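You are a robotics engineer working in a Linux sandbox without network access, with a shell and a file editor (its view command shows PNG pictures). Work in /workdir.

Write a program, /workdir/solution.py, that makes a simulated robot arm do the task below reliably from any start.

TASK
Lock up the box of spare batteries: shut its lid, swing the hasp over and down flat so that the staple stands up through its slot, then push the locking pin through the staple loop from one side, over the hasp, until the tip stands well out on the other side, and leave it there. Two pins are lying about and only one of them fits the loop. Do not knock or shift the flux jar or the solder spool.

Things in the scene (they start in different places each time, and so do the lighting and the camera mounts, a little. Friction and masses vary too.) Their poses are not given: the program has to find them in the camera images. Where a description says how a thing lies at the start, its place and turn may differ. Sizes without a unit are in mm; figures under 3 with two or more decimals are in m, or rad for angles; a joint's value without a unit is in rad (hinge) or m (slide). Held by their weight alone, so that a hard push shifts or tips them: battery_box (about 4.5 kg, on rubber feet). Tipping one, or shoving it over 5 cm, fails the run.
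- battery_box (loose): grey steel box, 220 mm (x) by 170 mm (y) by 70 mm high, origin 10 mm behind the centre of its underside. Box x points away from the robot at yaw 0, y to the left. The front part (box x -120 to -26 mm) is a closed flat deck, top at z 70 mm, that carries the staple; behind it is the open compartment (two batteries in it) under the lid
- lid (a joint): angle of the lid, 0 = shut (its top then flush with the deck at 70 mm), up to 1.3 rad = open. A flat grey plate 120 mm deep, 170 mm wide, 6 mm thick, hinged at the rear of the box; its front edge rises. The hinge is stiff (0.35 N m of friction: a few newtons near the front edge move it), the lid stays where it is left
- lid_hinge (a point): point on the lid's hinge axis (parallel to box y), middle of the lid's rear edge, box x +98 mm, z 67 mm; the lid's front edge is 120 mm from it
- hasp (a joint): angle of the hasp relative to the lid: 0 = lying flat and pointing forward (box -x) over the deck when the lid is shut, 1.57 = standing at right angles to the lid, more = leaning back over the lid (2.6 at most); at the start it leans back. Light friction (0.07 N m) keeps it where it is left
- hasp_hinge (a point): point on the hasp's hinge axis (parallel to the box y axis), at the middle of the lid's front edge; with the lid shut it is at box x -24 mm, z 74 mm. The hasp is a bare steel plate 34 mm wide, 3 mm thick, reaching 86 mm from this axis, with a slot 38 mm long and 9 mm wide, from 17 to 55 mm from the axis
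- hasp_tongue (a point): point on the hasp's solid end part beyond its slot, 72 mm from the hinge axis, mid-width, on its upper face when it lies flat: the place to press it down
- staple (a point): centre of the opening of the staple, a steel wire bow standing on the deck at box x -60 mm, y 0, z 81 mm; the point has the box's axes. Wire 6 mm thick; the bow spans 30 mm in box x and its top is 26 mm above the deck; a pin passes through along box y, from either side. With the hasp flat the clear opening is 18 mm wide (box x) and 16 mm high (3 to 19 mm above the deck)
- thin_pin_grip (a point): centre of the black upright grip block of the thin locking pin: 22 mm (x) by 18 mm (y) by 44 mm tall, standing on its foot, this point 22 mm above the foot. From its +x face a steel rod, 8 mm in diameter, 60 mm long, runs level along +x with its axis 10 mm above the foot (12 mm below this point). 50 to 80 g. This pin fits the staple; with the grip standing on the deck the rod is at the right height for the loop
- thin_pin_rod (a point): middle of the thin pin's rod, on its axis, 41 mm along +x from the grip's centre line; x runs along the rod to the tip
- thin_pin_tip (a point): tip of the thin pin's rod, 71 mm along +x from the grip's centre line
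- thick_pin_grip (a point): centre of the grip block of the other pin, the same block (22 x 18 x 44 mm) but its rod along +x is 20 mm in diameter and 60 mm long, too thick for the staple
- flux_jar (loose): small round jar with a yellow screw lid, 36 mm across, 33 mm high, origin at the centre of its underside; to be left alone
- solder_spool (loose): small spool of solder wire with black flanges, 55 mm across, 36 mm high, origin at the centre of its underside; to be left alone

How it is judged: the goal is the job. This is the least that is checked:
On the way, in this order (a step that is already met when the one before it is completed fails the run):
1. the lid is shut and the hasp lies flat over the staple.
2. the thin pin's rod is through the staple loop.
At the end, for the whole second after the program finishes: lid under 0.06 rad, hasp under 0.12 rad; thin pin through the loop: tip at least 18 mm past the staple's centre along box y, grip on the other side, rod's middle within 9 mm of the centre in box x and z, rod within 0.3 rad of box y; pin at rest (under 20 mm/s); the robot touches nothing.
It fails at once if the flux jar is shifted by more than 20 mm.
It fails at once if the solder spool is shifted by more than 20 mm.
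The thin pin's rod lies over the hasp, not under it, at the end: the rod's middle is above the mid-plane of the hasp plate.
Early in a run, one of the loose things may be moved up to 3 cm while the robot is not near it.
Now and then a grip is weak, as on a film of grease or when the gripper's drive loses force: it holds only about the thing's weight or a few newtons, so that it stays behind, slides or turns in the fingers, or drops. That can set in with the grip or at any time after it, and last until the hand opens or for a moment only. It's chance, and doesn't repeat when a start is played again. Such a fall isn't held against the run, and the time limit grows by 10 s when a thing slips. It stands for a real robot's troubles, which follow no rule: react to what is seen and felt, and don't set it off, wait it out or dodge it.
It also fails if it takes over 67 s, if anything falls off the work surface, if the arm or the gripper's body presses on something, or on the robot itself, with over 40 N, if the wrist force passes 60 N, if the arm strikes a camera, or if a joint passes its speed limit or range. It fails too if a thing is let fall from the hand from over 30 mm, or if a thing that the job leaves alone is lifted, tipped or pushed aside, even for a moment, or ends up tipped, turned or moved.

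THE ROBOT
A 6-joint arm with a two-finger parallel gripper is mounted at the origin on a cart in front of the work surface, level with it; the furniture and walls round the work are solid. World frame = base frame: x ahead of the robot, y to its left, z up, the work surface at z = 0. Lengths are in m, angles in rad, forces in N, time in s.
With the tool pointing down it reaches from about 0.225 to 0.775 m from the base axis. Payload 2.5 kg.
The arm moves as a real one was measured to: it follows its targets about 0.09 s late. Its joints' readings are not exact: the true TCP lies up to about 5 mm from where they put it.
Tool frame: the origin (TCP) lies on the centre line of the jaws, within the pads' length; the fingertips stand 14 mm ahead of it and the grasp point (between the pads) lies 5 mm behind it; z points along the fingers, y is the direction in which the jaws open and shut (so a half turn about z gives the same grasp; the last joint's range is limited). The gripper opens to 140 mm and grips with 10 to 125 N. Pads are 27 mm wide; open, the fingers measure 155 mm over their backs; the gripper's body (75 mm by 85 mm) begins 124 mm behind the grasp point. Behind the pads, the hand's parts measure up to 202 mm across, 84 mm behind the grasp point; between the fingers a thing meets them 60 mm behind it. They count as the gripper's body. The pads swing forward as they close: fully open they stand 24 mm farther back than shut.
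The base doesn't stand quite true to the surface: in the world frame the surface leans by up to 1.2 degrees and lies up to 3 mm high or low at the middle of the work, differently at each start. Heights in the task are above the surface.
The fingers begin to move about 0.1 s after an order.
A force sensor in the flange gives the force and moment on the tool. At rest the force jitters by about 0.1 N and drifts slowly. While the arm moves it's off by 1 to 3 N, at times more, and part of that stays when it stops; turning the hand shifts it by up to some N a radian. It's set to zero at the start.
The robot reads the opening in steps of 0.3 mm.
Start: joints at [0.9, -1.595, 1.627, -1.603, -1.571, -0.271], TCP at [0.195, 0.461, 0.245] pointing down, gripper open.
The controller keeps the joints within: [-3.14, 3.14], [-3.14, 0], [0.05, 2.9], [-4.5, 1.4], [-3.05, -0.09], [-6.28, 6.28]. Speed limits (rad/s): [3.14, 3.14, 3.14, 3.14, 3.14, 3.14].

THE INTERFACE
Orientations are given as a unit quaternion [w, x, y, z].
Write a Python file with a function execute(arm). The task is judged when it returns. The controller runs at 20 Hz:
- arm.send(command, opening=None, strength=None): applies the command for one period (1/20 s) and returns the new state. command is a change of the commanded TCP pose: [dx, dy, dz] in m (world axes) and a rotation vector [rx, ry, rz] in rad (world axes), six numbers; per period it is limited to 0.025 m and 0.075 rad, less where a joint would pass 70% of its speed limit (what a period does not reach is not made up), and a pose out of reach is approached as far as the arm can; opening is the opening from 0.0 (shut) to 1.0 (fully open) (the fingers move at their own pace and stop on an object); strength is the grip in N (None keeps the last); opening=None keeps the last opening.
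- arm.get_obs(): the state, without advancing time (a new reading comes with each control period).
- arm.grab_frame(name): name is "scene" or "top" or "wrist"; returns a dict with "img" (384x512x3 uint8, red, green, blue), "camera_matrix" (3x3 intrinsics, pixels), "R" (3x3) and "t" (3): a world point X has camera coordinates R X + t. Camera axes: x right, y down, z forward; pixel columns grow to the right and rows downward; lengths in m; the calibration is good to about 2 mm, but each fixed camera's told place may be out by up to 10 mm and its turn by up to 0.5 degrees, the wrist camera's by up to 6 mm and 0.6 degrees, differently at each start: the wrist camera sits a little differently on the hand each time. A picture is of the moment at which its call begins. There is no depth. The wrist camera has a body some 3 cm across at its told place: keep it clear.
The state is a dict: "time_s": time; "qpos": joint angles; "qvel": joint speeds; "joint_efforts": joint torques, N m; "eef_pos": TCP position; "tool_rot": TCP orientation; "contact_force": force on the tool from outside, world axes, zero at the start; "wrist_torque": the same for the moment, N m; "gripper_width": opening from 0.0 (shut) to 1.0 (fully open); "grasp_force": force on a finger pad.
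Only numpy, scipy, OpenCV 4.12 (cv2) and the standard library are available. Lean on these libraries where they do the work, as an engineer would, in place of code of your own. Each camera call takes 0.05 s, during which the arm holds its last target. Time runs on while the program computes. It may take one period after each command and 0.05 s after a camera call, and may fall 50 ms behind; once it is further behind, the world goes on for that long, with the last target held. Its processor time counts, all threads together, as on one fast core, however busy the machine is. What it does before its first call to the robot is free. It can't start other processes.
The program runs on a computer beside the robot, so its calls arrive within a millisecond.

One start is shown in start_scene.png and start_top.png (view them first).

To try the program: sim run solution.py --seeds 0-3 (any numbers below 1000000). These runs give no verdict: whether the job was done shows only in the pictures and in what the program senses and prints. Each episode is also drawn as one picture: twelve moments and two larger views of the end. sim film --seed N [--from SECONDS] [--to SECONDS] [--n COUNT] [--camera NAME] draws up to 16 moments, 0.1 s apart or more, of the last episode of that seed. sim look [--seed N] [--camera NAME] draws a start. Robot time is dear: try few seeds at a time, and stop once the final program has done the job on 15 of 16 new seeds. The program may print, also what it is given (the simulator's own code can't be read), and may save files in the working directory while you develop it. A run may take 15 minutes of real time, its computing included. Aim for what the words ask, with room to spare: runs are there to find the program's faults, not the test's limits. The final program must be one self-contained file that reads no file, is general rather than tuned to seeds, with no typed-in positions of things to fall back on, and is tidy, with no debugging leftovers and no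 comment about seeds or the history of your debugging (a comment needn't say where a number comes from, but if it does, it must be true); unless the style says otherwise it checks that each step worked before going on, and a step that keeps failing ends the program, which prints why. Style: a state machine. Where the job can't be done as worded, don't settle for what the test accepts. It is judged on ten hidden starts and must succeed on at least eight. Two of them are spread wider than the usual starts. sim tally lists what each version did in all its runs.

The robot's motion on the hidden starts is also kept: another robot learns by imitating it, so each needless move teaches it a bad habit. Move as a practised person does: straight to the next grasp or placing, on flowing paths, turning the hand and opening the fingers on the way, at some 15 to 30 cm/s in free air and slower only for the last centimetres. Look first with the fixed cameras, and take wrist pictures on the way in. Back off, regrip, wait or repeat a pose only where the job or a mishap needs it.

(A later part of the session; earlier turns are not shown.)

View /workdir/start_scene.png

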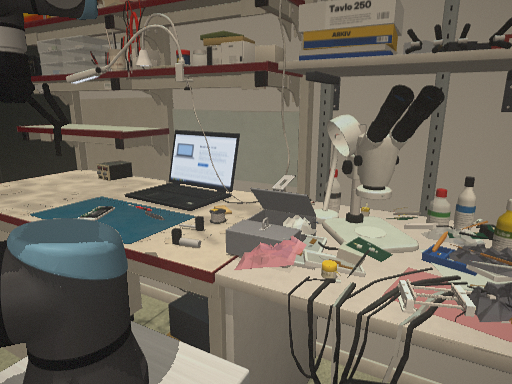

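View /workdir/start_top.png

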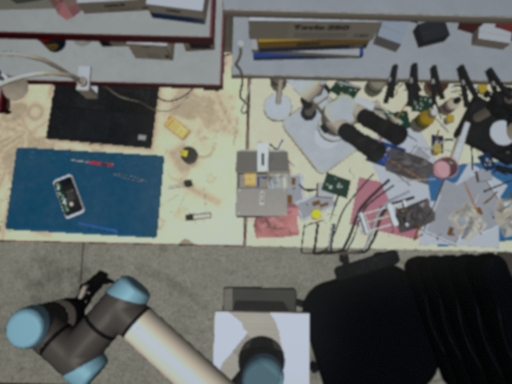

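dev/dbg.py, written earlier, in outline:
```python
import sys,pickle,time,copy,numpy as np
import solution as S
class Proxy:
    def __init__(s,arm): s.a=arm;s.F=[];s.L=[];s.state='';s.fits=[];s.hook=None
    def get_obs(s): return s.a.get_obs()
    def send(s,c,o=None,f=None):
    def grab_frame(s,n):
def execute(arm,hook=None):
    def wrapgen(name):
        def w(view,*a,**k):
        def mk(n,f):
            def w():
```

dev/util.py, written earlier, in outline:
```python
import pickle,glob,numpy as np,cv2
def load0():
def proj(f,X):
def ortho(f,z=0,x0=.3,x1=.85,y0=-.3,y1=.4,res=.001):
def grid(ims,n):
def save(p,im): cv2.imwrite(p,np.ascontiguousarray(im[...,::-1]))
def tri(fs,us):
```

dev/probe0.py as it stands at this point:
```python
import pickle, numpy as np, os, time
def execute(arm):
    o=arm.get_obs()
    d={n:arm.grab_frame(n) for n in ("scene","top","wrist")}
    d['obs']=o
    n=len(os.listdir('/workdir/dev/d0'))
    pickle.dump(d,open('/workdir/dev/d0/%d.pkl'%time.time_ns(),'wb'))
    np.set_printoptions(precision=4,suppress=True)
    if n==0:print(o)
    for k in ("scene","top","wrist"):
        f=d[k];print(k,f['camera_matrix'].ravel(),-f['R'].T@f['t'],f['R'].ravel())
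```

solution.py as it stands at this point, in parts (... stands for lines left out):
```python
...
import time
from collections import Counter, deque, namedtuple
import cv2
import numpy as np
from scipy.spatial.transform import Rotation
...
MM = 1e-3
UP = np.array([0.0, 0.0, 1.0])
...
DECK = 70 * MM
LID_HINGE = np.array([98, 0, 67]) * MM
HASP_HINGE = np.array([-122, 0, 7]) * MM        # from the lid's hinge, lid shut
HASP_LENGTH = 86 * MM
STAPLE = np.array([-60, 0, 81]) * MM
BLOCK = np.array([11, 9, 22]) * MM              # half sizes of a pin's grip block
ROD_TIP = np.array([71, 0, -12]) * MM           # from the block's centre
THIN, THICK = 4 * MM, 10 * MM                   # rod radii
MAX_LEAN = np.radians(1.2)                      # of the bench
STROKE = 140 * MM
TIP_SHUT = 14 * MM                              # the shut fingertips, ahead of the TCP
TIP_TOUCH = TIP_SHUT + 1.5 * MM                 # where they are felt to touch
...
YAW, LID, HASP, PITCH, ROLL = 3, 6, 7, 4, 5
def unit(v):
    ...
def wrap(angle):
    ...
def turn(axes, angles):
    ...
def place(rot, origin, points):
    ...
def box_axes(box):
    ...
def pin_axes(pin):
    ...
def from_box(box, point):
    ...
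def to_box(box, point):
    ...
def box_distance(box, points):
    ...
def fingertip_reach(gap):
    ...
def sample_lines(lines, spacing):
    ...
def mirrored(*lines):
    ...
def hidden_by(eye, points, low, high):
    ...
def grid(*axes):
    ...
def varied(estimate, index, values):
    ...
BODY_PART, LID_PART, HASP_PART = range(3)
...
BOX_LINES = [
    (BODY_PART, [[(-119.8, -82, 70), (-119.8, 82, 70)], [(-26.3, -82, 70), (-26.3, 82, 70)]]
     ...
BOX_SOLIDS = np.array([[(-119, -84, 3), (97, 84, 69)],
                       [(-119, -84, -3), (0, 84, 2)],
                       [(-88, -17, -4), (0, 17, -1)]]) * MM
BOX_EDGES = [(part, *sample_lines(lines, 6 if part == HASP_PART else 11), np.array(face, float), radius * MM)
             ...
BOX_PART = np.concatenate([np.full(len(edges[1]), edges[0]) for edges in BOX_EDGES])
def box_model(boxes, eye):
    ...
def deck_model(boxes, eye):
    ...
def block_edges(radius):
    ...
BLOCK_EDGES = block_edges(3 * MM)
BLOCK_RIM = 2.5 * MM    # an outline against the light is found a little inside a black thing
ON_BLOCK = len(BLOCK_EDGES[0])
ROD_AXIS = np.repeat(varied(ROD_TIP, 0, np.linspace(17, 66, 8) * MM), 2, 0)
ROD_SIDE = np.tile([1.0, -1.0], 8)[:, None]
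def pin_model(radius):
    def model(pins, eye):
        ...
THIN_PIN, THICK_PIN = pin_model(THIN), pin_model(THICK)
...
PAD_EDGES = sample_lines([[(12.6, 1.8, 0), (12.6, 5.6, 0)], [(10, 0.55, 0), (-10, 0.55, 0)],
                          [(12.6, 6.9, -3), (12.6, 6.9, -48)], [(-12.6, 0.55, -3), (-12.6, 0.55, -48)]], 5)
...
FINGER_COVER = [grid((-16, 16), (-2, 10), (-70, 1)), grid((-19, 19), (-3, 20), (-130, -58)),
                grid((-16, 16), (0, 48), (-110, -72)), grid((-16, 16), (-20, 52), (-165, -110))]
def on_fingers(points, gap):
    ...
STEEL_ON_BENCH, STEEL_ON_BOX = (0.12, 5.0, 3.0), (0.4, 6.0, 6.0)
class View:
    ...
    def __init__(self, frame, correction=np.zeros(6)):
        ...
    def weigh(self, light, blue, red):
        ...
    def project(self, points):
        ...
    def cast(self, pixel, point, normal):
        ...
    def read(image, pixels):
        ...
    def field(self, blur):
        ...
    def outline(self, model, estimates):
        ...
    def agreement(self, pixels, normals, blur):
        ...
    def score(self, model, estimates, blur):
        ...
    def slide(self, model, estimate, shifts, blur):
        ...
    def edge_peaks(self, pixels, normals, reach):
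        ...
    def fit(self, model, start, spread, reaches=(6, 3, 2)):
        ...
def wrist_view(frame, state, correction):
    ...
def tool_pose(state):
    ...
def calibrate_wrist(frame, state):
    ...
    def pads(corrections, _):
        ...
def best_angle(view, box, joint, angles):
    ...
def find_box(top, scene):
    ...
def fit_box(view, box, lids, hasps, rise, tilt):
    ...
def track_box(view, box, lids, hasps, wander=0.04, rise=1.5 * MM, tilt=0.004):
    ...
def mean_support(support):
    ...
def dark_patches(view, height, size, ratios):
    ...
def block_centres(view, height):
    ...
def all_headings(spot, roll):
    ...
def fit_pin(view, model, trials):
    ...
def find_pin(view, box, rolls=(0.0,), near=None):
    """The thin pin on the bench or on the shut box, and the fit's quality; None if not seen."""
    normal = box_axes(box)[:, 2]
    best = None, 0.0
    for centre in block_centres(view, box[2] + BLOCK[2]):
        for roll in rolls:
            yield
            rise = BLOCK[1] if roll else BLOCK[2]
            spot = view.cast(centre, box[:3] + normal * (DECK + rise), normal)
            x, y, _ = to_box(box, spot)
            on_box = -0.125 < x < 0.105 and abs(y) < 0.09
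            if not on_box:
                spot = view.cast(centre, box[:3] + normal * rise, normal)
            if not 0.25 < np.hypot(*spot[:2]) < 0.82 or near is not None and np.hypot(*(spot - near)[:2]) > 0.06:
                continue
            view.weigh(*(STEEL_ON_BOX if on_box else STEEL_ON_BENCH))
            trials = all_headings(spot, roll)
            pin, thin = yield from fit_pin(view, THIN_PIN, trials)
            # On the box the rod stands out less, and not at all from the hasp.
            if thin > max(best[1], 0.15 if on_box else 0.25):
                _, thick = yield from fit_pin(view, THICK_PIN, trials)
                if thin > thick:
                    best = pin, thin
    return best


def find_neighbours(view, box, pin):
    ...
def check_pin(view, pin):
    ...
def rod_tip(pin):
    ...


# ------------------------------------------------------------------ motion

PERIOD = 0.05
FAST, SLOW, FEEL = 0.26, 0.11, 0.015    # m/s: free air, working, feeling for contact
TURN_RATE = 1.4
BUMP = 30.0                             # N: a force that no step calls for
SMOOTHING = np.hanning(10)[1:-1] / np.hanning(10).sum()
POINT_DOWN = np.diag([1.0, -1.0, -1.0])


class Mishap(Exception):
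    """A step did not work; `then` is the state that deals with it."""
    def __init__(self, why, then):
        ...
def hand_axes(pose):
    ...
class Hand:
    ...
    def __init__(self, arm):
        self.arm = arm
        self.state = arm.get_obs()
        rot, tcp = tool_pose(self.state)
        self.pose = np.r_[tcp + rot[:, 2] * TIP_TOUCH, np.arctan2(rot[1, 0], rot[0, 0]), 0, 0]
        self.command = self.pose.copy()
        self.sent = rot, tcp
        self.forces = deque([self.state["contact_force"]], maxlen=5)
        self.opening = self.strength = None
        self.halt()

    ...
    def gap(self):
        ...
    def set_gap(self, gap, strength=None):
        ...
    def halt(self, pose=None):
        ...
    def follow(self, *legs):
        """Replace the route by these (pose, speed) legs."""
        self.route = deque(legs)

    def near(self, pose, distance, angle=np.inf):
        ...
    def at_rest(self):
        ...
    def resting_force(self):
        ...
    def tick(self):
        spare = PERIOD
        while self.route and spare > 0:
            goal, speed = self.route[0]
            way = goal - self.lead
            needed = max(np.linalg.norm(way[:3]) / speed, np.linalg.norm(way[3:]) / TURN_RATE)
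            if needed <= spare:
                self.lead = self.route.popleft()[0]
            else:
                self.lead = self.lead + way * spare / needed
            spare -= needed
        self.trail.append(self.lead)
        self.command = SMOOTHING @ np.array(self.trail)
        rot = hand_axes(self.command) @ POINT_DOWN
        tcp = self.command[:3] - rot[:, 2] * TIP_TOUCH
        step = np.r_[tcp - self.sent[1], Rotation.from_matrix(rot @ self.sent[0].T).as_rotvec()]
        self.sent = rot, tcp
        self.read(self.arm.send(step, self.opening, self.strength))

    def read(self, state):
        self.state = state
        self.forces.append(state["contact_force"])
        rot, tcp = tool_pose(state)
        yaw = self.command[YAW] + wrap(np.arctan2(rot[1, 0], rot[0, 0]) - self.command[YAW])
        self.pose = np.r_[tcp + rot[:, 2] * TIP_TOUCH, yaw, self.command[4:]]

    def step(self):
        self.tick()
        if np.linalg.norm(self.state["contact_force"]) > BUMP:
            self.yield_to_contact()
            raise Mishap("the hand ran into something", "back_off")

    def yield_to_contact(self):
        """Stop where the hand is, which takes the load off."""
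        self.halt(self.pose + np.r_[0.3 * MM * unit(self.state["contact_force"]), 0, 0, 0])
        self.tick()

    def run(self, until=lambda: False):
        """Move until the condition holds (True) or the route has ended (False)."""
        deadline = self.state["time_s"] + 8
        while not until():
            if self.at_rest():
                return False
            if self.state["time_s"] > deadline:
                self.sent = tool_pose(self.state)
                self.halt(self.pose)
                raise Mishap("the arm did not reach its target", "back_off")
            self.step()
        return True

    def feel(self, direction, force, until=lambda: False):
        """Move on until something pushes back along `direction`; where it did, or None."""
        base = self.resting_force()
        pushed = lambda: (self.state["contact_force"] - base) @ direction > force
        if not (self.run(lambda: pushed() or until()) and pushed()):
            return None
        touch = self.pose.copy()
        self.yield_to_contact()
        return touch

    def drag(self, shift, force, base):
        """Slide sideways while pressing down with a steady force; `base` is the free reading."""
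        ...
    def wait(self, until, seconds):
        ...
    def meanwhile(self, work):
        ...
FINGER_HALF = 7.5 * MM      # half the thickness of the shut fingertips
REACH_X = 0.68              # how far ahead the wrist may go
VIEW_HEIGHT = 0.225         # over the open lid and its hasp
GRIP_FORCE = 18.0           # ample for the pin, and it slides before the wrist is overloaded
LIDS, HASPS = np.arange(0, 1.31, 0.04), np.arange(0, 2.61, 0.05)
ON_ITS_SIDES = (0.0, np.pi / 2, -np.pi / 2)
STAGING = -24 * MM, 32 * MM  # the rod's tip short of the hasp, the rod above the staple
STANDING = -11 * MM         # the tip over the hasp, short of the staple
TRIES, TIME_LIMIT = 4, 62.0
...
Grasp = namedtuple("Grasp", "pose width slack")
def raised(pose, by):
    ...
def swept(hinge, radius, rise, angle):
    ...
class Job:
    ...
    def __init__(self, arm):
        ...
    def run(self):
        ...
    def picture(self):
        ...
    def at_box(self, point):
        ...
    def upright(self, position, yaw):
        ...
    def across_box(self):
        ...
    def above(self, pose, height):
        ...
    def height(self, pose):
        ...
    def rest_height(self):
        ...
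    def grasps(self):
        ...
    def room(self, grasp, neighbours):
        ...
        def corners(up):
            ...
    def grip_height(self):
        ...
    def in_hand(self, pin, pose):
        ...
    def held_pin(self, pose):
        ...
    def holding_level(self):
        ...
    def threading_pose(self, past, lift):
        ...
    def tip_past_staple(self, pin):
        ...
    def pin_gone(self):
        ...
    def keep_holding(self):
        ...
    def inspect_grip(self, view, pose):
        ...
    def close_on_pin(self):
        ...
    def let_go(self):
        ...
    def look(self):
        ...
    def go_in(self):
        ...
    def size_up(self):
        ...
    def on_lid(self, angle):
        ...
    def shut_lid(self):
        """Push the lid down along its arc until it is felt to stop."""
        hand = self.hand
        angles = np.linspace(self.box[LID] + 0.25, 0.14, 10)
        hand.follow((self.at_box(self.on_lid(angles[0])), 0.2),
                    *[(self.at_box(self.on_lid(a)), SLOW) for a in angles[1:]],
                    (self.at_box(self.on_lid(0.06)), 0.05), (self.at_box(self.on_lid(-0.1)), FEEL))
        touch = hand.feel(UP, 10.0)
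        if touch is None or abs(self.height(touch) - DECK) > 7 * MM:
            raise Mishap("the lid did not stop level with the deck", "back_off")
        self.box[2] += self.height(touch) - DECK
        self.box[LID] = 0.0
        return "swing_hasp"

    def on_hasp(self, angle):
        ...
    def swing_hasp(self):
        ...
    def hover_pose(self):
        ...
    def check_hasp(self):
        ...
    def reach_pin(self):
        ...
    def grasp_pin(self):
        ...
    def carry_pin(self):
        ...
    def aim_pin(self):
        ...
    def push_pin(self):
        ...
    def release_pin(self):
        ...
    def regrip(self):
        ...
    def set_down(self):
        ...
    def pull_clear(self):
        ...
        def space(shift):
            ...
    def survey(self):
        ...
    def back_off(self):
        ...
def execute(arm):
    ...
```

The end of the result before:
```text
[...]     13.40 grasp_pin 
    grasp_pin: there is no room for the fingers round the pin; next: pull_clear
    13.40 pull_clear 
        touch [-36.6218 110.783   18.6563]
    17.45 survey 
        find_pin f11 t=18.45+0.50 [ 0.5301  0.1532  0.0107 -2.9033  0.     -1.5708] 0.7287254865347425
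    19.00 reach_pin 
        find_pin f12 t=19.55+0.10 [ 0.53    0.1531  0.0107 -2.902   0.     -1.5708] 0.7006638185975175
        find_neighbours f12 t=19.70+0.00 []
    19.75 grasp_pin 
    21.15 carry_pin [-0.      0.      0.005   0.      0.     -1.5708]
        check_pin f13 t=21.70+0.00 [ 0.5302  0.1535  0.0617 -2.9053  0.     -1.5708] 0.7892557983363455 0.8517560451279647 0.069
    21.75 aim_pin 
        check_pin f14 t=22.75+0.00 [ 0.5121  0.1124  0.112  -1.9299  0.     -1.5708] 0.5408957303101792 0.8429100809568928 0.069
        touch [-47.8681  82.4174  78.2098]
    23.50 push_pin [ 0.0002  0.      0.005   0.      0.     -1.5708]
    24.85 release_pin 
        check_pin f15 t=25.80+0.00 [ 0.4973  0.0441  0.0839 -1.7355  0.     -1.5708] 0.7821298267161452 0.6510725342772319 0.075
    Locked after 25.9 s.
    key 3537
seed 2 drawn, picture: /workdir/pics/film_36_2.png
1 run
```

```bash
cd /workdir; python3 - <<'E'
s=open('solution.py').read()
a="""                if thin > thick:
                    best = pin, thin
"""
assert a in s
s=s.replace(a,a+"        if best[1] > 0.5:\n            break\n")
open('solution.py','w').write(s)
E
cat > dev/stage.py <<'E'
import sys;sys.path.insert(0,'/workdir/dev');sys.dont_write_bytecode=True
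import dbg,numpy as np
S=dbg.S;MM=1e-3
def execute(arm):
    f=arm.grab_frame('top');key=int(1e4*(-f['R'].T@f['t'])[0]);J=S.Job;n={}
    def once(k): n[k]=n.get(k,0)+1;return n[k]==1
    if key==3747: # pin tilted in hand; pin unseen on the way in
        gi=J.go_in
        def go_in(s): r=gi(s);s.pin=None;return r
        J.go_in=go_in
        gr=J.grasps;cp=J.carry_pin
        def grasps(s):
            G=gr(s)
            if 'c' not in n:
                for g in G: g.pose[4:]+=-.3*S.turn('z',g.pose[3])[:2,1];g.pose[2]+=.004
            return G
        def carry(s):
            if once('c'):
                s.grasp.pose[4:]=s.box[4:6];s.held[:4]=0,0,.008,0
                p=S.raised(s.hand.lead,.028);s.hand.follow((p,.1));s.hand.run();p=p.copy();p[4:]=s.box[4:6];s.hand.follow((p,.1));s.hand.run()
            return cp(s)
        J.grasps=grasps;J.carry_pin=carry
    if key==3927: # leaning wrist; aim error on first push; then missed touch
        S.REACH_X=.50
        tp=J.threading_pose;pp=J.push_pin;ap=J.aim_pin
        def push(s):
            if once('p'):
                s.box[:3]+=S.box_axes(s.box)@[.011,0,0];s.hand.follow((s.threading_pose(-.011,s.height(s.hand.lead)-.07-s.grip_height()+.001),.03));s.hand.run()
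                try: return pp(s)
                finally: s.box[:3]-=S.box_axes(s.box)@[.011,0,0]
            if once('q'): raise S.Mishap('staged','regrip')
            return pp(s)
        J.push_pin=push
    if key==3566: # open the lid wide, lean the hasp right back
        sl=J.shut_lid;sh=J.swing_hasp
        def shut(s):
            if once('l'):
                h=s.hand;P=lambda a:S.swept(S.LID_HINGE,.12,-.003,a)+[-.009,.055,-.008]
                a0=s.box[6];h.follow((s.at_box(P(a0)+[-.02,0,.05]),.1),(s.at_box(P(a0)+[-.008,0,0]),.1),*[(s.at_box(P(a)),.05) for a in np.linspace(a0,1.25,8)],(s.at_box(P(1.25)+[-.02,0,.05]),.1));h.run()
                s.box[6]=1.2;return 'size_up'
            return sl(s)
        def swing(s):
            if once('h'):
                h=s.hand;H=S.LID_HINGE+S.HASP_HINGE;P=lambda a:S.swept(H,.065,-.005,a)+[-.0085,0,0]
                a0=s.box[7];h.follow((s.at_box(P(1.6)+[-.01,.06,0]),.1),(s.at_box(P(1.6)+[-.01,0,0]),.1),*[(s.at_box(P(a)),.05) for a in np.linspace(1.6,2.55,8)],(s.at_box(P(2.5)+[-.02,.06,.02]),.1));h.run()
                return 'size_up'
            return sh(s)
        J.shut_lid=shut;J.swing_hasp=swing
    dbg.execute(arm)
E
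sim run dev/stage.py --seeds 0,1,8 | grep -v "calib\|^     \["
```

```text
seed 0: ran (56.9 s)
  peaks (forces smoothed over 0.04 s; joint_speed as a share of its limit): {'wrist_N': 19.98, 'joint_speed': 0.52}
  printed:
    0.05 look 
    0.05 go_in [ 0.5644  0.02    0.     -0.2021  0.      0.      0.76    2.1   ]
        find_pin f3 t=1.50+0.05 [0.4429 0.1826 0.022  1.3231 0.     0.    ] 0.6753196545221899
    1.60 size_up 
        track_box f4 t=2.55+0.10 [ 0.5639  0.0209  0.0021 -0.2005  0.0059 -0.0047  0.7723  2.1949] [0.7232 0.5834 0.6792]
    2.70 shut_lid 
        touch [ 8.2592 63.0623 72.5561]
    4.65 swing_hasp 
        track_box f5 t=4.70+0.05 [ 0.564   0.0214  0.0036 -0.1938  0.0077 -0.0128  0.      2.2552] [0.6694 0.5185 0.4392]
        touch [-94.0632   0.008   74.9031]
    7.65 check_hasp 
        track_box f6 t=8.20+0.05 [ 0.5647  0.021   0.0049 -0.1958  0.0054 -0.0148  0.      0.0205] [0.6583 0.6617 0.4681]
    8.30 survey 
        find_pin f7 t=9.10+0.05 [0.4539 0.1964 0.0262 1.3183 0.     0.    ] 0.7358798081097718
    9.20 reach_pin 
        find_pin f8 t=11.50+0.05 [0.452  0.1956 0.0262 1.3259 0.     0.    ] 0.7835542478459381
        find_neighbours f8 t=11.60+0.00 []
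    11.65 grasp_pin 
    12.95 carry_pin [0.0018 0.     0.0057 0.     0.     0.    ]
    carry_pin: the arm did not reach its target; next: back_off
    21.00 back_off 
    21.00 set_down 
        touch [-143.4361  151.514    16.9885]
    22.35 survey 
        find_pin f9 t=23.55+0.05 [0.4527 0.1967 0.0262 1.3204 0.     0.    ] 0.7365104070314535
    23.65 reach_pin 
        find_pin f10 t=24.15+0.05 [0.4532 0.1965 0.0262 1.3271 0.     0.    ] 0.8023414385580351
        find_neighbours f10 t=24.25+0.00 []
    24.30 grasp_pin 
    25.50 carry_pin [0.0001 0.     0.01   0.     0.     0.    ]
        check_pin f11 t=26.05+0.00 [0.4534 0.1974 0.0774 1.325  0.     0.    ] 0.39043802980796555 0.9364439815586272 0.07050000000000001
    26.10 aim_pin 
        track_box f12 t=28.35+0.10 [ 0.5645  0.0212  0.0038 -0.1925  0.0057 -0.015   0.      0.    ] [0.6544 0.7092 0.4619]
        check_pin f12 t=28.50+0.00 [ 0.5182  0.1284  0.1289 -1.5411  0.      0.    ] 0.3869093262920519 0.8787464639986915 0.07050000000000001
    aim_pin: the arm did not reach its target; next: back_off
    36.60 back_off 
    36.60 set_down 
    set_down: the arm did not reach its target; next: back_off
    46.05 back_off 
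    46.05 set_down 
    48.55 survey 
        find_pin f13 t=49.50+0.05 [ 0.6158  0.0502  0.0968 -1.7528  0.      0.    ] 0.7451590332407579
    49.60 reach_pin 
        find_pin f14 t=49.95+0.10 [ 0.6157  0.05    0.0968 -1.749   0.      0.    ] 0.6853992091005694
        find_neighbours f14 t=50.10+0.00 []
    50.15 grasp_pin 
    51.25 carry_pin [-0.0001  0.      0.01    0.      0.      0.    ]
        check_pin f15 t=51.85+0.00 [ 0.5889  0.072   0.1278 -1.7549  0.      0.    ] 0.056802402549602005 0.85053825747652 0.07050000000000001
    51.90 aim_pin 
        track_box f16 t=52.20+0.05 [ 0.5644  0.021   0.004  -0.1946  0.0059 -0.0151  0.      0.    ] [0.6644 0.5514 0.495 ]
        check_pin f16 t=52.30+0.00 [ 0.5342  0.1159  0.1266 -1.7645  0.      0.    ] 0.17238894522259635 0.8125660581422494 0.07050000000000001
        touch [-59.5295  82.2874  82.9687]
    53.25 push_pin [0.   0.   0.01 0.   0.   0.  ]
    54.60 release_pin 
        check_pin f17 t=55.55+0.00 [ 0.5116  0.0644  0.0973 -1.7746  0.      0.    ] 0.7897653996126381 0.5056601526544072 0.07050000000000001
    Locked after 55.6 s.
    key 3747
seed 1: ran (23.85 s, 0.15 s of it while the program computed)
  peaks (forces smoothed over 0.04 s; joint_speed as a share of its limit): {'wrist_N': 14.92, 'joint_speed': 0.56}
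  printed:
    0.05 look 
    0.05 go_in [0.5277 0.1411 0.     0.1853 0.     0.     0.55   2.1   ]
        find_pin f3 t=1.44+0.10 [ 0.5486  0.3147  0.022  -2.824   0.      0.    ] 0.4962948935372636
    1.59 size_up 
        track_box f4 t=2.34+0.15 [ 0.5379  0.129   0.0015  0.18    0.0028 -0.0013  0.5686  1.9582] [0.8192 0.7841 0.6372]
    2.54 shut_lid 
        touch [ 8.1661 62.981  71.1151]
    4.44 swing_hasp 
        track_box f5 t=4.49+0.05 [0.5382 0.129  0.0018 0.1815 0.0026 0.0007 0.     2.0018] [0.8171 0.6873 0.5437]
        touch [-94.0901  -0.0553  74.5408]
    7.29 check_hasp 
        track_box f6 t=7.84+0.16 [0.5385 0.1289 0.0021 0.1766 0.0018 0.0026 0.     0.0221] [0.8215 0.709  0.5232]
    8.05 reach_pin 
        find_pin f7 t=8.90+0.05 [ 0.5419  0.2968  0.0244 -2.8306  0.      0.    ] 0.4117427654577749
        find_neighbours f7 t=9.00+0.00 [[0.6072 0.3244 0.0161]]
    9.05 grasp_pin 
    10.25 carry_pin [-0.0011  0.      0.0099  0.      0.      0.    ]
        check_pin f8 t=10.80+0.00 [ 0.5412  0.297   0.0752 -2.8261  0.      0.    ] 0.4010511707324824 0.8600012053373108 0.069
    10.85 aim_pin 
        track_box f9 t=11.95+0.05 [0.5384 0.1288 0.0017 0.181  0.0018 0.0027 0.     0.    ] [0.8005 0.7362 0.6334]
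        check_pin f9 t=12.05+0.00 [ 0.4734  0.2228  0.1262 -1.5896  0.      0.    ] 0.3457975821812735 0.9121024521899946 0.069
        touch [-60.0224  82.8503  82.9424]
    13.00 push_pin [-0.0004  0.      0.0099  0.      0.      0.    ]
        touch [-60.1023  74.107   85.0389]
    push_pin: the rod caught on the staple; next: survey
    14.95 survey 
        find_pin f10 t=15.90+0.10 [ 0.4761  0.2013  0.094  -1.4177  0.      0.    ] 0.6127099417295933
    16.05 reach_pin 
        find_pin f11 t=16.40+0.05 [ 0.4761  0.2013  0.094  -1.4135  0.      0.    ] 0.6006852642243283
        find_neighbours f11 t=16.50+0.00 [[0.4723 0.2204 0.0176]]
    16.55 grasp_pin 
    17.70 carry_pin [-0.    0.    0.01  0.    0.    0.  ]
        check_pin f12 t=18.40+0.00 [ 0.4628  0.2103  0.126  -1.3897  0.      0.    ] 0.25273488991664733 0.9102116305829029 0.069
    18.45 aim_pin 
        track_box f13 t=18.50+0.05 [0.5384 0.1288 0.0018 0.1809 0.0019 0.0027 0.     0.    ] [0.8112 0.6965 0.6311]
        check_pin f13 t=18.60+0.00 [ 0.4626  0.2104  0.126  -1.3901  0.      0.    ] 0.2664002506400977 0.9053837800940654 0.069
        touch [-60.0087  82.972   81.852 ]
    19.70 push_pin [0.0009 0.     0.01   0.     0.     0.    ]
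    push_pin: staged; next: regrip
    19.70 regrip 
        touch [-60.1561  83.0989  82.0648]
    20.20 push_pin [0.0009 0.     0.01   0.     0.     0.    ]
    21.55 release_pin 
        check_pin f14 t=22.50+0.00 [ 0.4735  0.1507  0.0947 -1.395   0.      0.    ] 0.6029550270537707 0.510520571267516 0.07050000000000001
    Locked after 22.6 s.
    key 3927
seed 8: ran (28.0 s)
  peaks (forces smoothed over 0.04 s; joint_speed as a share of its limit): {'wrist_N': 18.22, 'joint_speed': 0.41}
  printed:
    0.05 look 
    0.05 go_in [0.5838 0.0783 0.     0.113  0.     0.     0.83   2.1   ]
        find_pin f3 t=1.40+0.15 [0.5611 0.2554 0.022  0.4161 0.     0.    ] 0.5299654480023201
    1.60 size_up 
        track_box f4 t=2.35+0.15 [ 0.5849  0.0844 -0.0015  0.1074  0.0034 -0.0008  0.8136  1.9633] [0.884  0.7237 0.7648]
    2.55 shut_lid 
    5.85 size_up 
        track_box f5 t=6.40+0.10 [ 0.5848  0.0855 -0.0016  0.116   0.0014  0.0002  1.2003  1.9368] [0.8332 0.8689 0.7984]
    6.55 shut_lid 
        touch [ 8.1992 62.9714 73.0375]
    8.90 swing_hasp 
    12.85 size_up 
        track_box f6 t=13.50+0.05 [ 0.5853  0.0856  0.0002  0.1143  0.0006 -0.0006  0.0083  2.456 ] [0.778  0.7156 0.6233]
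    13.60 shut_lid 
        touch [ 7.9268 63.0124 71.3764]
    15.15 swing_hasp 
        track_box f7 t=15.20+0.05 [ 0.5858  0.0849  0.0004  0.113  -0.0004 -0.0032  0.      2.4477] [0.7626 0.5439 0.6802]
        touch [-94.1022  -0.0471  74.9493]
    18.30 check_hasp 
        track_box f8 t=18.85+0.05 [ 0.5863  0.0847  0.0019  0.114  -0.0032 -0.0014  0.      0.0228] [0.5709 0.6885 0.5   ]
    18.95 reach_pin 
        find_pin f9 t=20.05+0.00 [0.5599 0.2589 0.0233 0.3986 0.     0.    ] 0.5425320481606795
        find_neighbours f9 t=20.10+0.00 []
    20.15 grasp_pin 
    21.35 carry_pin [0.   0.   0.01 0.   0.   0.  ]
        check_pin f10 t=21.90+0.00 [0.5594 0.2574 0.0742 0.3676 0.     0.    ] 0.3919017909818234 0.9228794270736604 0.069
    21.95 aim_pin 
        track_box f11 t=23.25+0.05 [ 0.5857  0.084   0.0015  0.1088 -0.0031 -0.0015  0.      0.    ] [0.5688 0.5668 0.6976]
        check_pin f11 t=23.35+0.00 [ 0.5207  0.1819  0.1254 -1.2529  0.      0.    ] 0.305444379360185 0.6322196369433024 0.069
        touch [-59.7546  82.1939  82.3546]
    24.35 push_pin [0.0002 0.     0.01   0.     0.     0.    ]
    25.70 release_pin 
        check_pin f12 t=26.65+0.00 [ 0.5218  0.1105  0.0945 -1.475   0.      0.    ] 0.8276047909190692 0.3470672288229321 0.069
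    Locked after 26.7 s.
    key 3566
seed 0 drawn, picture: /workdir/pics/film_39_0.png
seed 1 drawn, picture: /workdir/pics/film_39_1.png
seed 8 drawn, picture: /workdir/pics/film_39_8.png
3 run
```

```bash
cd /workdir/dev; cat > dsy.py <<'E'
import sys;sys.path.insert(0,'/workdir');sys.dont_write_bytecode=True
from util import *
import solution as S
from scipy.spatial.transform import Rotation as Ro
np.set_printoptions(precision=2,suppress=True,linewidth=200)
L=pickle.load(open('d2/%s.pkl'%sys.argv[1],'rb'))['L'];t0,t1,st=float(sys.argv[2]),float(sys.argv[3]),int(sys.argv[4])
for s,c,o,r,cmd in L[::st]:
    if t0<=r['time_s']<=t1:
        R,p=S.tool_pose(r);Rc=S.hand_axes(cmd)@S.POINT_DOWN
        print('%.2f'%r['time_s'],s,'e',(p+R[:,2]*S.TIP_TOUCH-cmd[:3])*1e3,Ro.from_matrix(R@Rc.T).as_rotvec()*1e3,'cmd',c*1e3,'q',r['qpos'],'F',r['contact_force'].round(0))
E
python3 dsy.py 3747 11.5 14.5 4;python3 dsy.py 3747 20.5 31 8; python3 dsy.py 3747 36 47 15
```

```text
11.55 reach_pin e [3.26 1.47 2.64] [ -0.9   23.55 -74.74] cmd [ -2.82  -1.3   -2.34   0.72 -19.04  61.06] q [-0.21 -1.74  2.05 -1.9  -1.28 -1.32] F [1. 0. 2.]
11.75 grasp_pin e [-0.15 -5.57  3.7 ] [ -0.4   10.54 -32.93] cmd [ 0.68  4.27 -2.3   0.09 -3.6  11.18] q [-0.22 -1.76  2.09 -1.92 -1.27 -1.51] F [-1. -2.  3.]
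11.95 grasp_pin e [ -2.63 -12.39   7.24] [-0.19 -0.14 -3.26] cmd [ 1.77  7.53 -4.69 -0.02 -0.    1.3 ] q [-0.17 -1.73  2.1  -1.98 -1.26 -1.5 ] F [-0. -1.  2.]
12.15 grasp_pin e [-0.92 -4.7  11.67] [ 0.06 -0.41 -0.54] cmd [ 0.41  1.77 -7.34 -0.   -0.    0.33] q [-0.11 -1.67  2.12 -2.07 -1.27 -1.44] F [-0.  1.  2.]
12.35 grasp_pin e [ 0.06 -0.03 12.91] [ 0.04 -0.08  0.25] cmd [ 0.    0.   -7.64  0.    0.    0.  ] q [-0.09 -1.63  2.16 -2.17 -1.27 -1.42] F [-1.  1.  2.]
12.55 grasp_pin e [-0.1   0.    7.83] [0.03 0.49 0.  ] cmd [ 0.    0.   -4.15  0.    0.    0.  ] q [-0.09 -1.58  2.21 -2.25 -1.27 -1.42] F [-1.  1.  3.]
12.75 grasp_pin e [-0.11 -0.    2.05] [ 0.03  0.47 -0.02] cmd [ 0.    0.   -0.82  0.    0.    0.  ] q [-0.09 -1.56  2.23 -2.29 -1.27 -1.42] F [-2.  0.  3.]
12.95 grasp_pin e [0.02 0.02 0.06] [ 0.08 -0.02 -0.  ] cmd [0. 0. 0. 0. 0. 0.] q [-0.09 -1.56  2.23 -2.3  -1.27 -1.42] F [-1.  1.  8.]
13.15 carry_pin e [ 0.83  3.47 -2.59] [222.69 -55.28  12.16] cmd [0.  0.  2.5 0.  0.  0. ] q [-0.03 -1.54  2.19 -2.28 -1.34 -1.36] F [-1.  1.  0.]
13.35 carry_pin e [ 0.68  3.4  -6.75] [218.09 -53.67  11.27] cmd [0.   0.   4.08 0.   0.   0.  ] q [-0.03 -1.56  2.17 -2.24 -1.35 -1.36] F [-1.  0.  1.]
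13.55 carry_pin e [ 0.93  3.36 -1.  ] [218.01 -54.56  11.26] cmd [0.   0.   0.41 0.   0.   0.  ] q [-0.03 -1.58  2.15 -2.2  -1.35 -1.36] F [-1.  1.  1.]
13.75 carry_pin e [0.81 3.34 0.39] [217.99 -54.21  11.18] cmd [0. 0. 0. 0. 0. 0.] q [-0.03 -1.58  2.15 -2.2  -1.35 -1.36] F [-1. -0.  0.]
13.95 carry_pin e [0.76 3.34 0.36] [217.99 -54.    11.16] cmd [0. 0. 0. 0. 0. 0.] q [-0.03 -1.58  2.15 -2.2  -1.35 -1.36] F [-1.  0.  0.]
14.15 carry_pin e [0.76 3.35 0.36] [218.01 -54.    11.16] cmd [0. 0. 0. 0. 0. 0.] q [-0.03 -1.58  2.15 -2.2  -1.35 -1.36] F [-1.  0.  0.]
14.35 carry_pin e [0.76 3.34 0.36] [217.99 -54.    11.16] cmd [0. 0. 0. 0. 0. 0.] q [-0.03 -1.58  2.15 -2.2  -1.35 -1.36] F [-1. -0.  0.]
20.55 carry_pin e [0.75 3.34 0.36] [217.99 -53.99  11.16] cmd [0. 0. 0. 0. 0. 0.] q [-0.03 -1.58  2.15 -2.2  -1.35 -1.36] F [-1. -0.  0.]
20.95 carry_pin e [0.76 3.34 0.36] [217.99 -54.    11.16] cmd [0. 0. 0. 0. 0. 0.] q [-0.03 -1.58  2.15 -2.2  -1.35 -1.36] F [-1.  0.  0.]
21.35 set_down e [0.78 3.07 3.51] [145.41 -36.8    2.8 ] cmd [-0.07 -0.31 -2.24  0.02  0.01 -1.05] q [ 0.03 -1.56  2.11 -2.18 -1.42 -1.29] F [-1.  0.  1.]
21.75 set_down e [0.53 2.24 1.99] [145.15 -36.62   0.04] cmd [ 0.    0.   -1.02  0.    0.    0.  ] q [ 0.03 -1.53  2.14 -2.23 -1.42 -1.29] F [-1.  1.  1.]
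22.15 set_down e [0.95 1.91 1.7 ] [144.5  -37.8   -0.09] cmd [ 0.    0.   -0.59  0.    0.    0.  ] q [ 0.03 -1.52  2.15 -2.25 -1.42 -1.29] F [-3. -4.  8.]
22.55 survey e [0.66 2.22 0.29] [145.22 -37.06   0.09] cmd [0. 0. 0. 0. 0. 0.] q [ 0.03 -1.52  2.14 -2.26 -1.42 -1.29] F [-1.  0.  1.]
22.95 survey e [  0.52   2.23 -21.02] [145.14 -35.81  -0.03] cmd [ 0.  0. 13.  0.  0.  0.] q [ 0.03 -1.57  2.09 -2.14 -1.42 -1.29] F [-2.  1.  0.]
23.35 survey e [  0.95   2.27 -17.83] [145.21 -37.36   0.12] cmd [0.   0.   9.93 0.   0.   0.  ] q [ 0.03 -1.67  1.9  -1.86 -1.42 -1.29] F [-1.  1.  1.]
23.80 reach_pin e [1.28 3.95 4.18] [145.22 -37.33   0.5 ] cmd [-0.49 -1.47 -3.36  0.    0.   -0.32] q [ 0.03 -1.68  1.83 -1.77 -1.42 -1.29] F [-1.  1.  1.]
24.25 reach_pin e [-0.08 -0.16  8.85] [144.91 -37.56   0.13] cmd [ 0.7   2.22 -5.22  0.    0.   -0.13] q [-0.01 -1.68  1.98 -1.92 -1.42 -1.33] F [-1.  0.  2.]
24.65 grasp_pin e [ 0.31  1.2  13.47] [145.27 -37.23  -1.23] cmd [ 0.17  0.32 -8.09 -0.01 -0.    0.66] q [ 0.03 -1.61  2.04 -2.06 -1.42 -1.29] F [-2.  1.  2.]
25.05 grasp_pin e [0.5  2.24 7.33] [145.22 -36.21   0.02] cmd [ 0.    0.   -3.69  0.    0.    0.  ] q [ 0.03 -1.53  2.13 -2.23 -1.42 -1.29] F [-1.  0.  1.]
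25.45 grasp_pin e [0.58 2.25 0.24] [145.23 -36.59   0.06] cmd [0. 0. 0. 0. 0. 0.] q [ 0.03 -1.51  2.15 -2.27 -1.42 -1.29] F [-1.  0.  2.]
25.85 carry_pin e [  0.29   2.21 -15.79] [145.14 -35.36  -0.06] cmd [ 0.    0.   10.34  0.    0.    0.  ] q [ 0.03 -1.54  2.12 -2.21 -1.42 -1.29] F [-1. -0. -1.]
26.30 aim_pin e [-0.83  4.3  -4.19] [137.28 -58.07  89.76] cmd [  1.42  -1.45   1.41   0.93   0.34 -62.49] q [ 0.03 -1.64  2.   -2.01 -1.43 -1.2 ] F [-0.  1.  1.]
26.70 aim_pin e [-0.88  4.19  0.16] [  87.27 -120.47  115.24] cmd [  1.58  -1.64   0.01   1.04   0.38 -69.99] q [ 0.03 -1.65  2.02 -2.07 -1.47 -0.66] F [ 2. -0.  0.]
27.10 aim_pin e [-0.4   3.04  0.14] [   9.95 -149.33  113.97] cmd [  1.58  -1.64   0.01   1.04   0.38 -69.99] q [ 0.06 -1.64  2.01 -2.11 -1.56 -0.08] F [ 6. -4.  0.]
27.50 aim_pin e [-0.58  1.81  0.15] [ -70.91 -132.79  112.87] cmd [  1.58  -1.64   0.01   1.04   0.38 -69.99] q [ 0.09 -1.59  1.96 -2.09 -1.64  0.51] F [ 5. -7.  1.]
27.90 aim_pin e [-1.36  0.8   0.14] [-130.66  -75.82  112.2 ] cmd [  1.58  -1.64   0.01   1.04   0.38 -69.99] q [ 0.1  -1.52  1.87 -2.01 -1.7   1.08] F [  4. -12.   0.]
28.30 aim_pin e [-2.34  0.46  0.45] [-150.86    3.4   104.55] cmd [  1.38  -1.58  -0.29   0.92   0.33 -62.26] q [ 0.08 -1.45  1.77 -1.9  -1.72  1.62] F [ -0. -13.   1.]
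28.75 aim_pin e [ 0.1  -0.02  3.75] [-146.91   29.87   -3.82] cmd [-0.36 -1.44 -2.13  0.09 -0.03  0.54] q [ 0.06 -1.41  1.76 -1.89 -1.71  1.83] F [ -2. -14.   1.]
29.15 aim_pin e [-0.46 -2.24  2.01] [-146.87   29.55   -3.99] cmd [ 0.    0.   -0.97  0.    0.    0.  ] q [ 0.05 -1.41  1.79 -1.93 -1.71  1.81] F [ -1. -14.   1.]
29.55 aim_pin e [-0.37 -2.25  1.56] [-146.87   29.11   -3.9 ] cmd [ 0.    0.   -0.75  0.    0.    0.  ] q [ 0.05 -1.4   1.81 -1.95 -1.71  1.81] F [ -2. -13.   3.]
29.95 aim_pin e [-0.33 -2.25  0.7 ] [-146.86   29.02   -3.91] cmd [ 0.    0.   -0.13  0.    0.    0.  ] q [ 0.05 -1.4   1.81 -1.97 -1.71  1.81] F [ -2. -13.   3.]
30.35 aim_pin e [-0.33 -2.24  0.35] [-146.86   28.98   -3.9 ] cmd [0. 0. 0. 0. 0. 0.] q [ 0.05 -1.4   1.81 -1.97 -1.71  1.81] F [ -2. -14.   3.]
30.75 aim_pin e [-0.32 -2.25  0.35] [-146.86   28.97   -3.92] cmd [0. 0. 0. 0. 0. 0.] q [ 0.05 -1.4   1.81 -1.97 -1.71  1.81] F [ -2. -14.   4.]
36.00 aim_pin e [-0.32 -2.25  0.35] [-146.86   28.97   -3.91] cmd [0. 0. 0. 0. 0. 0.] q [ 0.05 -1.4   1.81 -1.97 -1.71  1.81] F [ -2. -14.   4.]
36.75 set_down e [-0.45 -1.05 -2.11] [-86.1   18.2   -0.12] cmd [ 0.01  0.05  1.56 -0.   -0.    0.09] q [ 0.   -1.42  1.84 -1.99 -1.65  1.77] F [ -2. -16.  -1.]
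37.50 set_down e [-7.86  4.21 -2.39] [-73.29  14.18   0.12] cmd [ 5.31 -3.66  0.82 -0.   -0.    0.04] q [-0.01 -1.46  1.71 -1.82 -1.64  1.75] F [ -2. -14.  -0.]
38.25 set_down e [-3.32  0.89  2.2 ] [-73.4   14.57  -0.35] cmd [ 1.11 -0.77 -1.78  0.    0.    0.  ] q [-0.1  -1.29  1.51 -1.79 -1.64  1.66] F [ -1. -15.   0.]
39.00 set_down e [-0.34 -1.15  3.96] [-73.33  14.79  -0.06] cmd [ 0.    0.   -2.47  0.    0.    0.  ] q [-0.11 -1.26  1.56 -1.88 -1.64  1.66] F [ -2. -14.   1.]
39.75 set_down e [-0.36 -1.15  0.9 ] [-73.32  14.84  -0.05] cmd [ 0.    0.   -0.54  0.    0.    0.  ] q [-0.11 -1.25  1.6  -1.93 -1.64  1.66] F [ -1. -14.   0.]
40.50 set_down e [-0.35 -1.15 -0.19] [-73.33  14.81  -0.06] cmd [0. 0. 0. 0. 0. 0.] q [-0.11 -1.25  1.6  -1.93 -1.64  1.66] F [ -1. -14.   0.]
41.25 set_down e [-0.34 -1.15 -0.18] [-73.33  14.78  -0.06] cmd [0. 0. 0. 0. 0. 0.] q [-0.11 -1.25  1.6  -1.93 -1.64  1.66] F [ -1. -14.   0.]
42.00 set_down e [-0.34 -1.15 -0.18] [-73.33  14.78  -0.06] cmd [0. 0. 0. 0. 0. 0.] q [-0.11 -1.25  1.6  -1.93 -1.64  1.66] F [ -1. -14.   0.]
42.75 set_down e [-0.34 -1.15 -0.18] [-73.33  14.78  -0.06] cmd [0. 0. 0. 0. 0. 0.] q [-0.11 -1.25  1.6  -1.93 -1.64  1.66] F [ -1. -14.   0.]
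43.50 set_down e [-0.35 -1.15 -0.18] [-73.33  14.79  -0.06] cmd [0. 0. 0. 0. 0. 0.] q [-0.11 -1.25  1.6  -1.93 -1.64  1.66] F [ -1. -14.   0.]
44.25 set_down e [-0.34 -1.15 -0.18] [-73.33  14.78  -0.06] cmd [0. 0. 0. 0. 0. 0.] q [-0.11 -1.25  1.6  -1.93 -1.64  1.66] F [ -1. -14.   0.]
45.00 set_down e [-0.35 -1.15 -0.17] [-73.33  14.78  -0.06] cmd [0. 0. 0. 0. 0. 0.] q [-0.11 -1.25  1.6  -1.93 -1.64  1.66] F [ -1. -13.   0.]
45.75 set_down e [-0.34 -1.15 -0.18] [-73.33  14.78  -0.06] cmd [0. 0. 0. 0. 0. 0.] q [-0.11 -1.25  1.6  -1.93 -1.64  1.66] F [ -1. -14.   0.]
46.50 set_down e [-0.1  -0.16 -9.18] [ 0.01  0.3  -0.01] cmd [ 0.03  0.1   5.5   0.    0.   -0.01] q [-0.15 -1.28  1.59 -1.89 -1.56  1.61] F [ -1. -14.  -2.]
```

```bash
cd /workdir; python3 - <<'E'
s=open('solution.py').read()
def rep(a,b):
    global s
    assert s.count(a)>=1,a
    s=s.replace(a,b)
def between(a,b,new):
    global s
    i=s.index(a);j=s.index(b,i);s=s[:i]+new+s[j:]
rep("BUMP = 30.0                             # N: a force that no step calls for","BUMP, OVERLOAD = 22.0, 42.0             # N: a sudden force, and any force, that no step calls for")
rep("""        self.opening = self.strength = None
""","""        self.offset = np.zeros(3)       # of the force sensor, which creeps as the hand turns
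        self.unloading = 0              # periods left for a contact force to die down
        self.opening = self.strength = None
""")
rep("self.route = deque(legs)","self.route = deque((np.array(pose), speed) for pose, speed in legs)")
between("        step = np.r_[tcp - self.sent[1]","    def read(self, state)",'''        shift, twist = tcp - self.sent[1], Rotation.from_matrix(rot @ self.sent[0].T).as_rotvec()
        share = 1 / max(1, np.linalg.norm(shift) / 0.024, np.linalg.norm(twist) / 0.074)
        self.sent = Rotation.from_rotvec(share * twist).as_matrix() @ self.sent[0], self.sent[1] + share * shift
        self.read(self.arm.send(share * np.r_[shift, twist], self.opening, self.strength))

''')
between("    def step(self):","    def feel(self",'''    def step(self):
        """One period of motion, unless the hand has run into something."""
        force = self.state["contact_force"]
        self.unloading = max(0, self.unloading - 1)
        if not self.unloading and (np.linalg.norm(force - self.offset) > BUMP or np.linalg.norm(force) > OVERLOAD):
            self.yield_to_contact()
            raise Mishap("the hand ran into something", "back_off")
        self.offset += np.clip(force - self.offset, -0.6, 0.6)
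        self.tick()

    def yield_to_contact(self):
        """Stop where the hand is, which takes the load off."""
        self.halt(self.pose + np.r_[0.3 * MM * unit(self.state["contact_force"] - self.offset), 0, 0, 0])
        self.unloading = 4
        self.tick()

    def run(self, until=lambda: False):
        """Move until the condition holds (True) or the route has ended (False)."""
        idle = 0
        while not until():
            if self.at_rest():
                return False
            idle = 0 if self.route else idle + 1
            if idle == 16:      # the controller has dropped part of a command: make it up
                self.sent = tool_pose(self.state)
            if idle > 32:
                raise Mishap("the arm did not reach its target", "back_off")
            self.step()
        return True

''')
rep("(self.at_box(self.on_lid(0.06)), 0.05)","(self.at_box(self.on_lid(0.08)), 0.05)")
rep("self.box[LID] + 0.25, 0.14, 10","self.box[LID] + 0.25, 0.15, 10")
rep("abs(self.height(touch) - DECK) > 7 * MM","abs(self.height(touch) - DECK) > 8 * MM")
open('solution.py','w').write(s)
E
sed -i 's/s.grasp.pose\[4:\]=s.box\[4:6\];s.held/s.grasp.pose[4:]=s.box[4:6];s.held/; s/J.go_in=go_in/pass/; s/-.3\*S.turn/-.45*S.turn/' dev/stage.py; sim run dev/stage.py --seeds 0 | grep -v "calib\|^     \[\|track_box"
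```

```text
seed 0: ran (25.21 s, 0.06 s of it while the program computed)
  peaks (forces smoothed over 0.04 s; joint_speed as a share of its limit): {'wrist_N': 16.43, 'joint_speed': 0.49}
  printed:
    0.05 look 
    0.05 go_in [ 0.5644  0.02    0.     -0.2021  0.      0.      0.76    2.1   ]
        find_pin f3 t=1.56+0.05 [0.4428 0.1826 0.022  1.3201 0.     0.    ] 0.643754700561501
    1.66 size_up 
    2.76 shut_lid 
        touch [ 8.2298 63.0283 72.886 ]
    4.76 swing_hasp 
        touch [-94.0703   0.004   74.8786]
    7.76 check_hasp 
    8.51 reach_pin 
        find_pin f7 t=10.21+0.00 [0.4521 0.196  0.0264 1.3251 0.     0.    ] 0.7939538836406652
        find_neighbours f7 t=10.26+0.00 []
    10.31 grasp_pin 
    11.86 carry_pin [0.0026 0.     0.0054 0.     0.     0.    ]
    carry_pin: the arm did not reach its target; next: back_off
    13.76 back_off 
    13.76 set_down 
        touch [-143.267   150.6697   37.1748]
    14.56 survey 
        find_pin f8 t=15.66+0.05 [0.4511 0.1868 0.0263 1.3318 0.     0.    ] 0.7937312087253605
    15.76 reach_pin 
        find_pin f9 t=16.31+0.05 [0.4515 0.1867 0.0263 1.3332 0.     0.    ] 0.7660000162625205
        find_neighbours f9 t=16.41+0.00 []
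    16.46 grasp_pin 
    17.56 carry_pin [0.0001 0.     0.01   0.     0.     0.    ]
        check_pin f10 t=18.11+0.00 [0.4514 0.1869 0.0773 1.3305 0.     0.    ] 0.36041317714698135 0.9287035503440397 0.069
    18.16 aim_pin 
        check_pin f11 t=20.51+0.00 [ 0.518   0.1298  0.129  -1.5315  0.      0.    ] 0.24212085069139935 0.8191784130535767 0.069
        touch [-59.443   82.605   81.8882]
    21.56 push_pin [0.0003 0.     0.01   0.     0.     0.    ]
    22.91 release_pin 
        check_pin f12 t=23.86+0.00 [ 0.5116  0.0645  0.0964 -1.7776  0.      0.    ] 0.7872923587101022 0.49473525147587805 0.07050000000000001
    Locked after 23.9 s.
    key 3747
seed 0 drawn, picture: /workdir/pics/film_40_0.png
1 run
```

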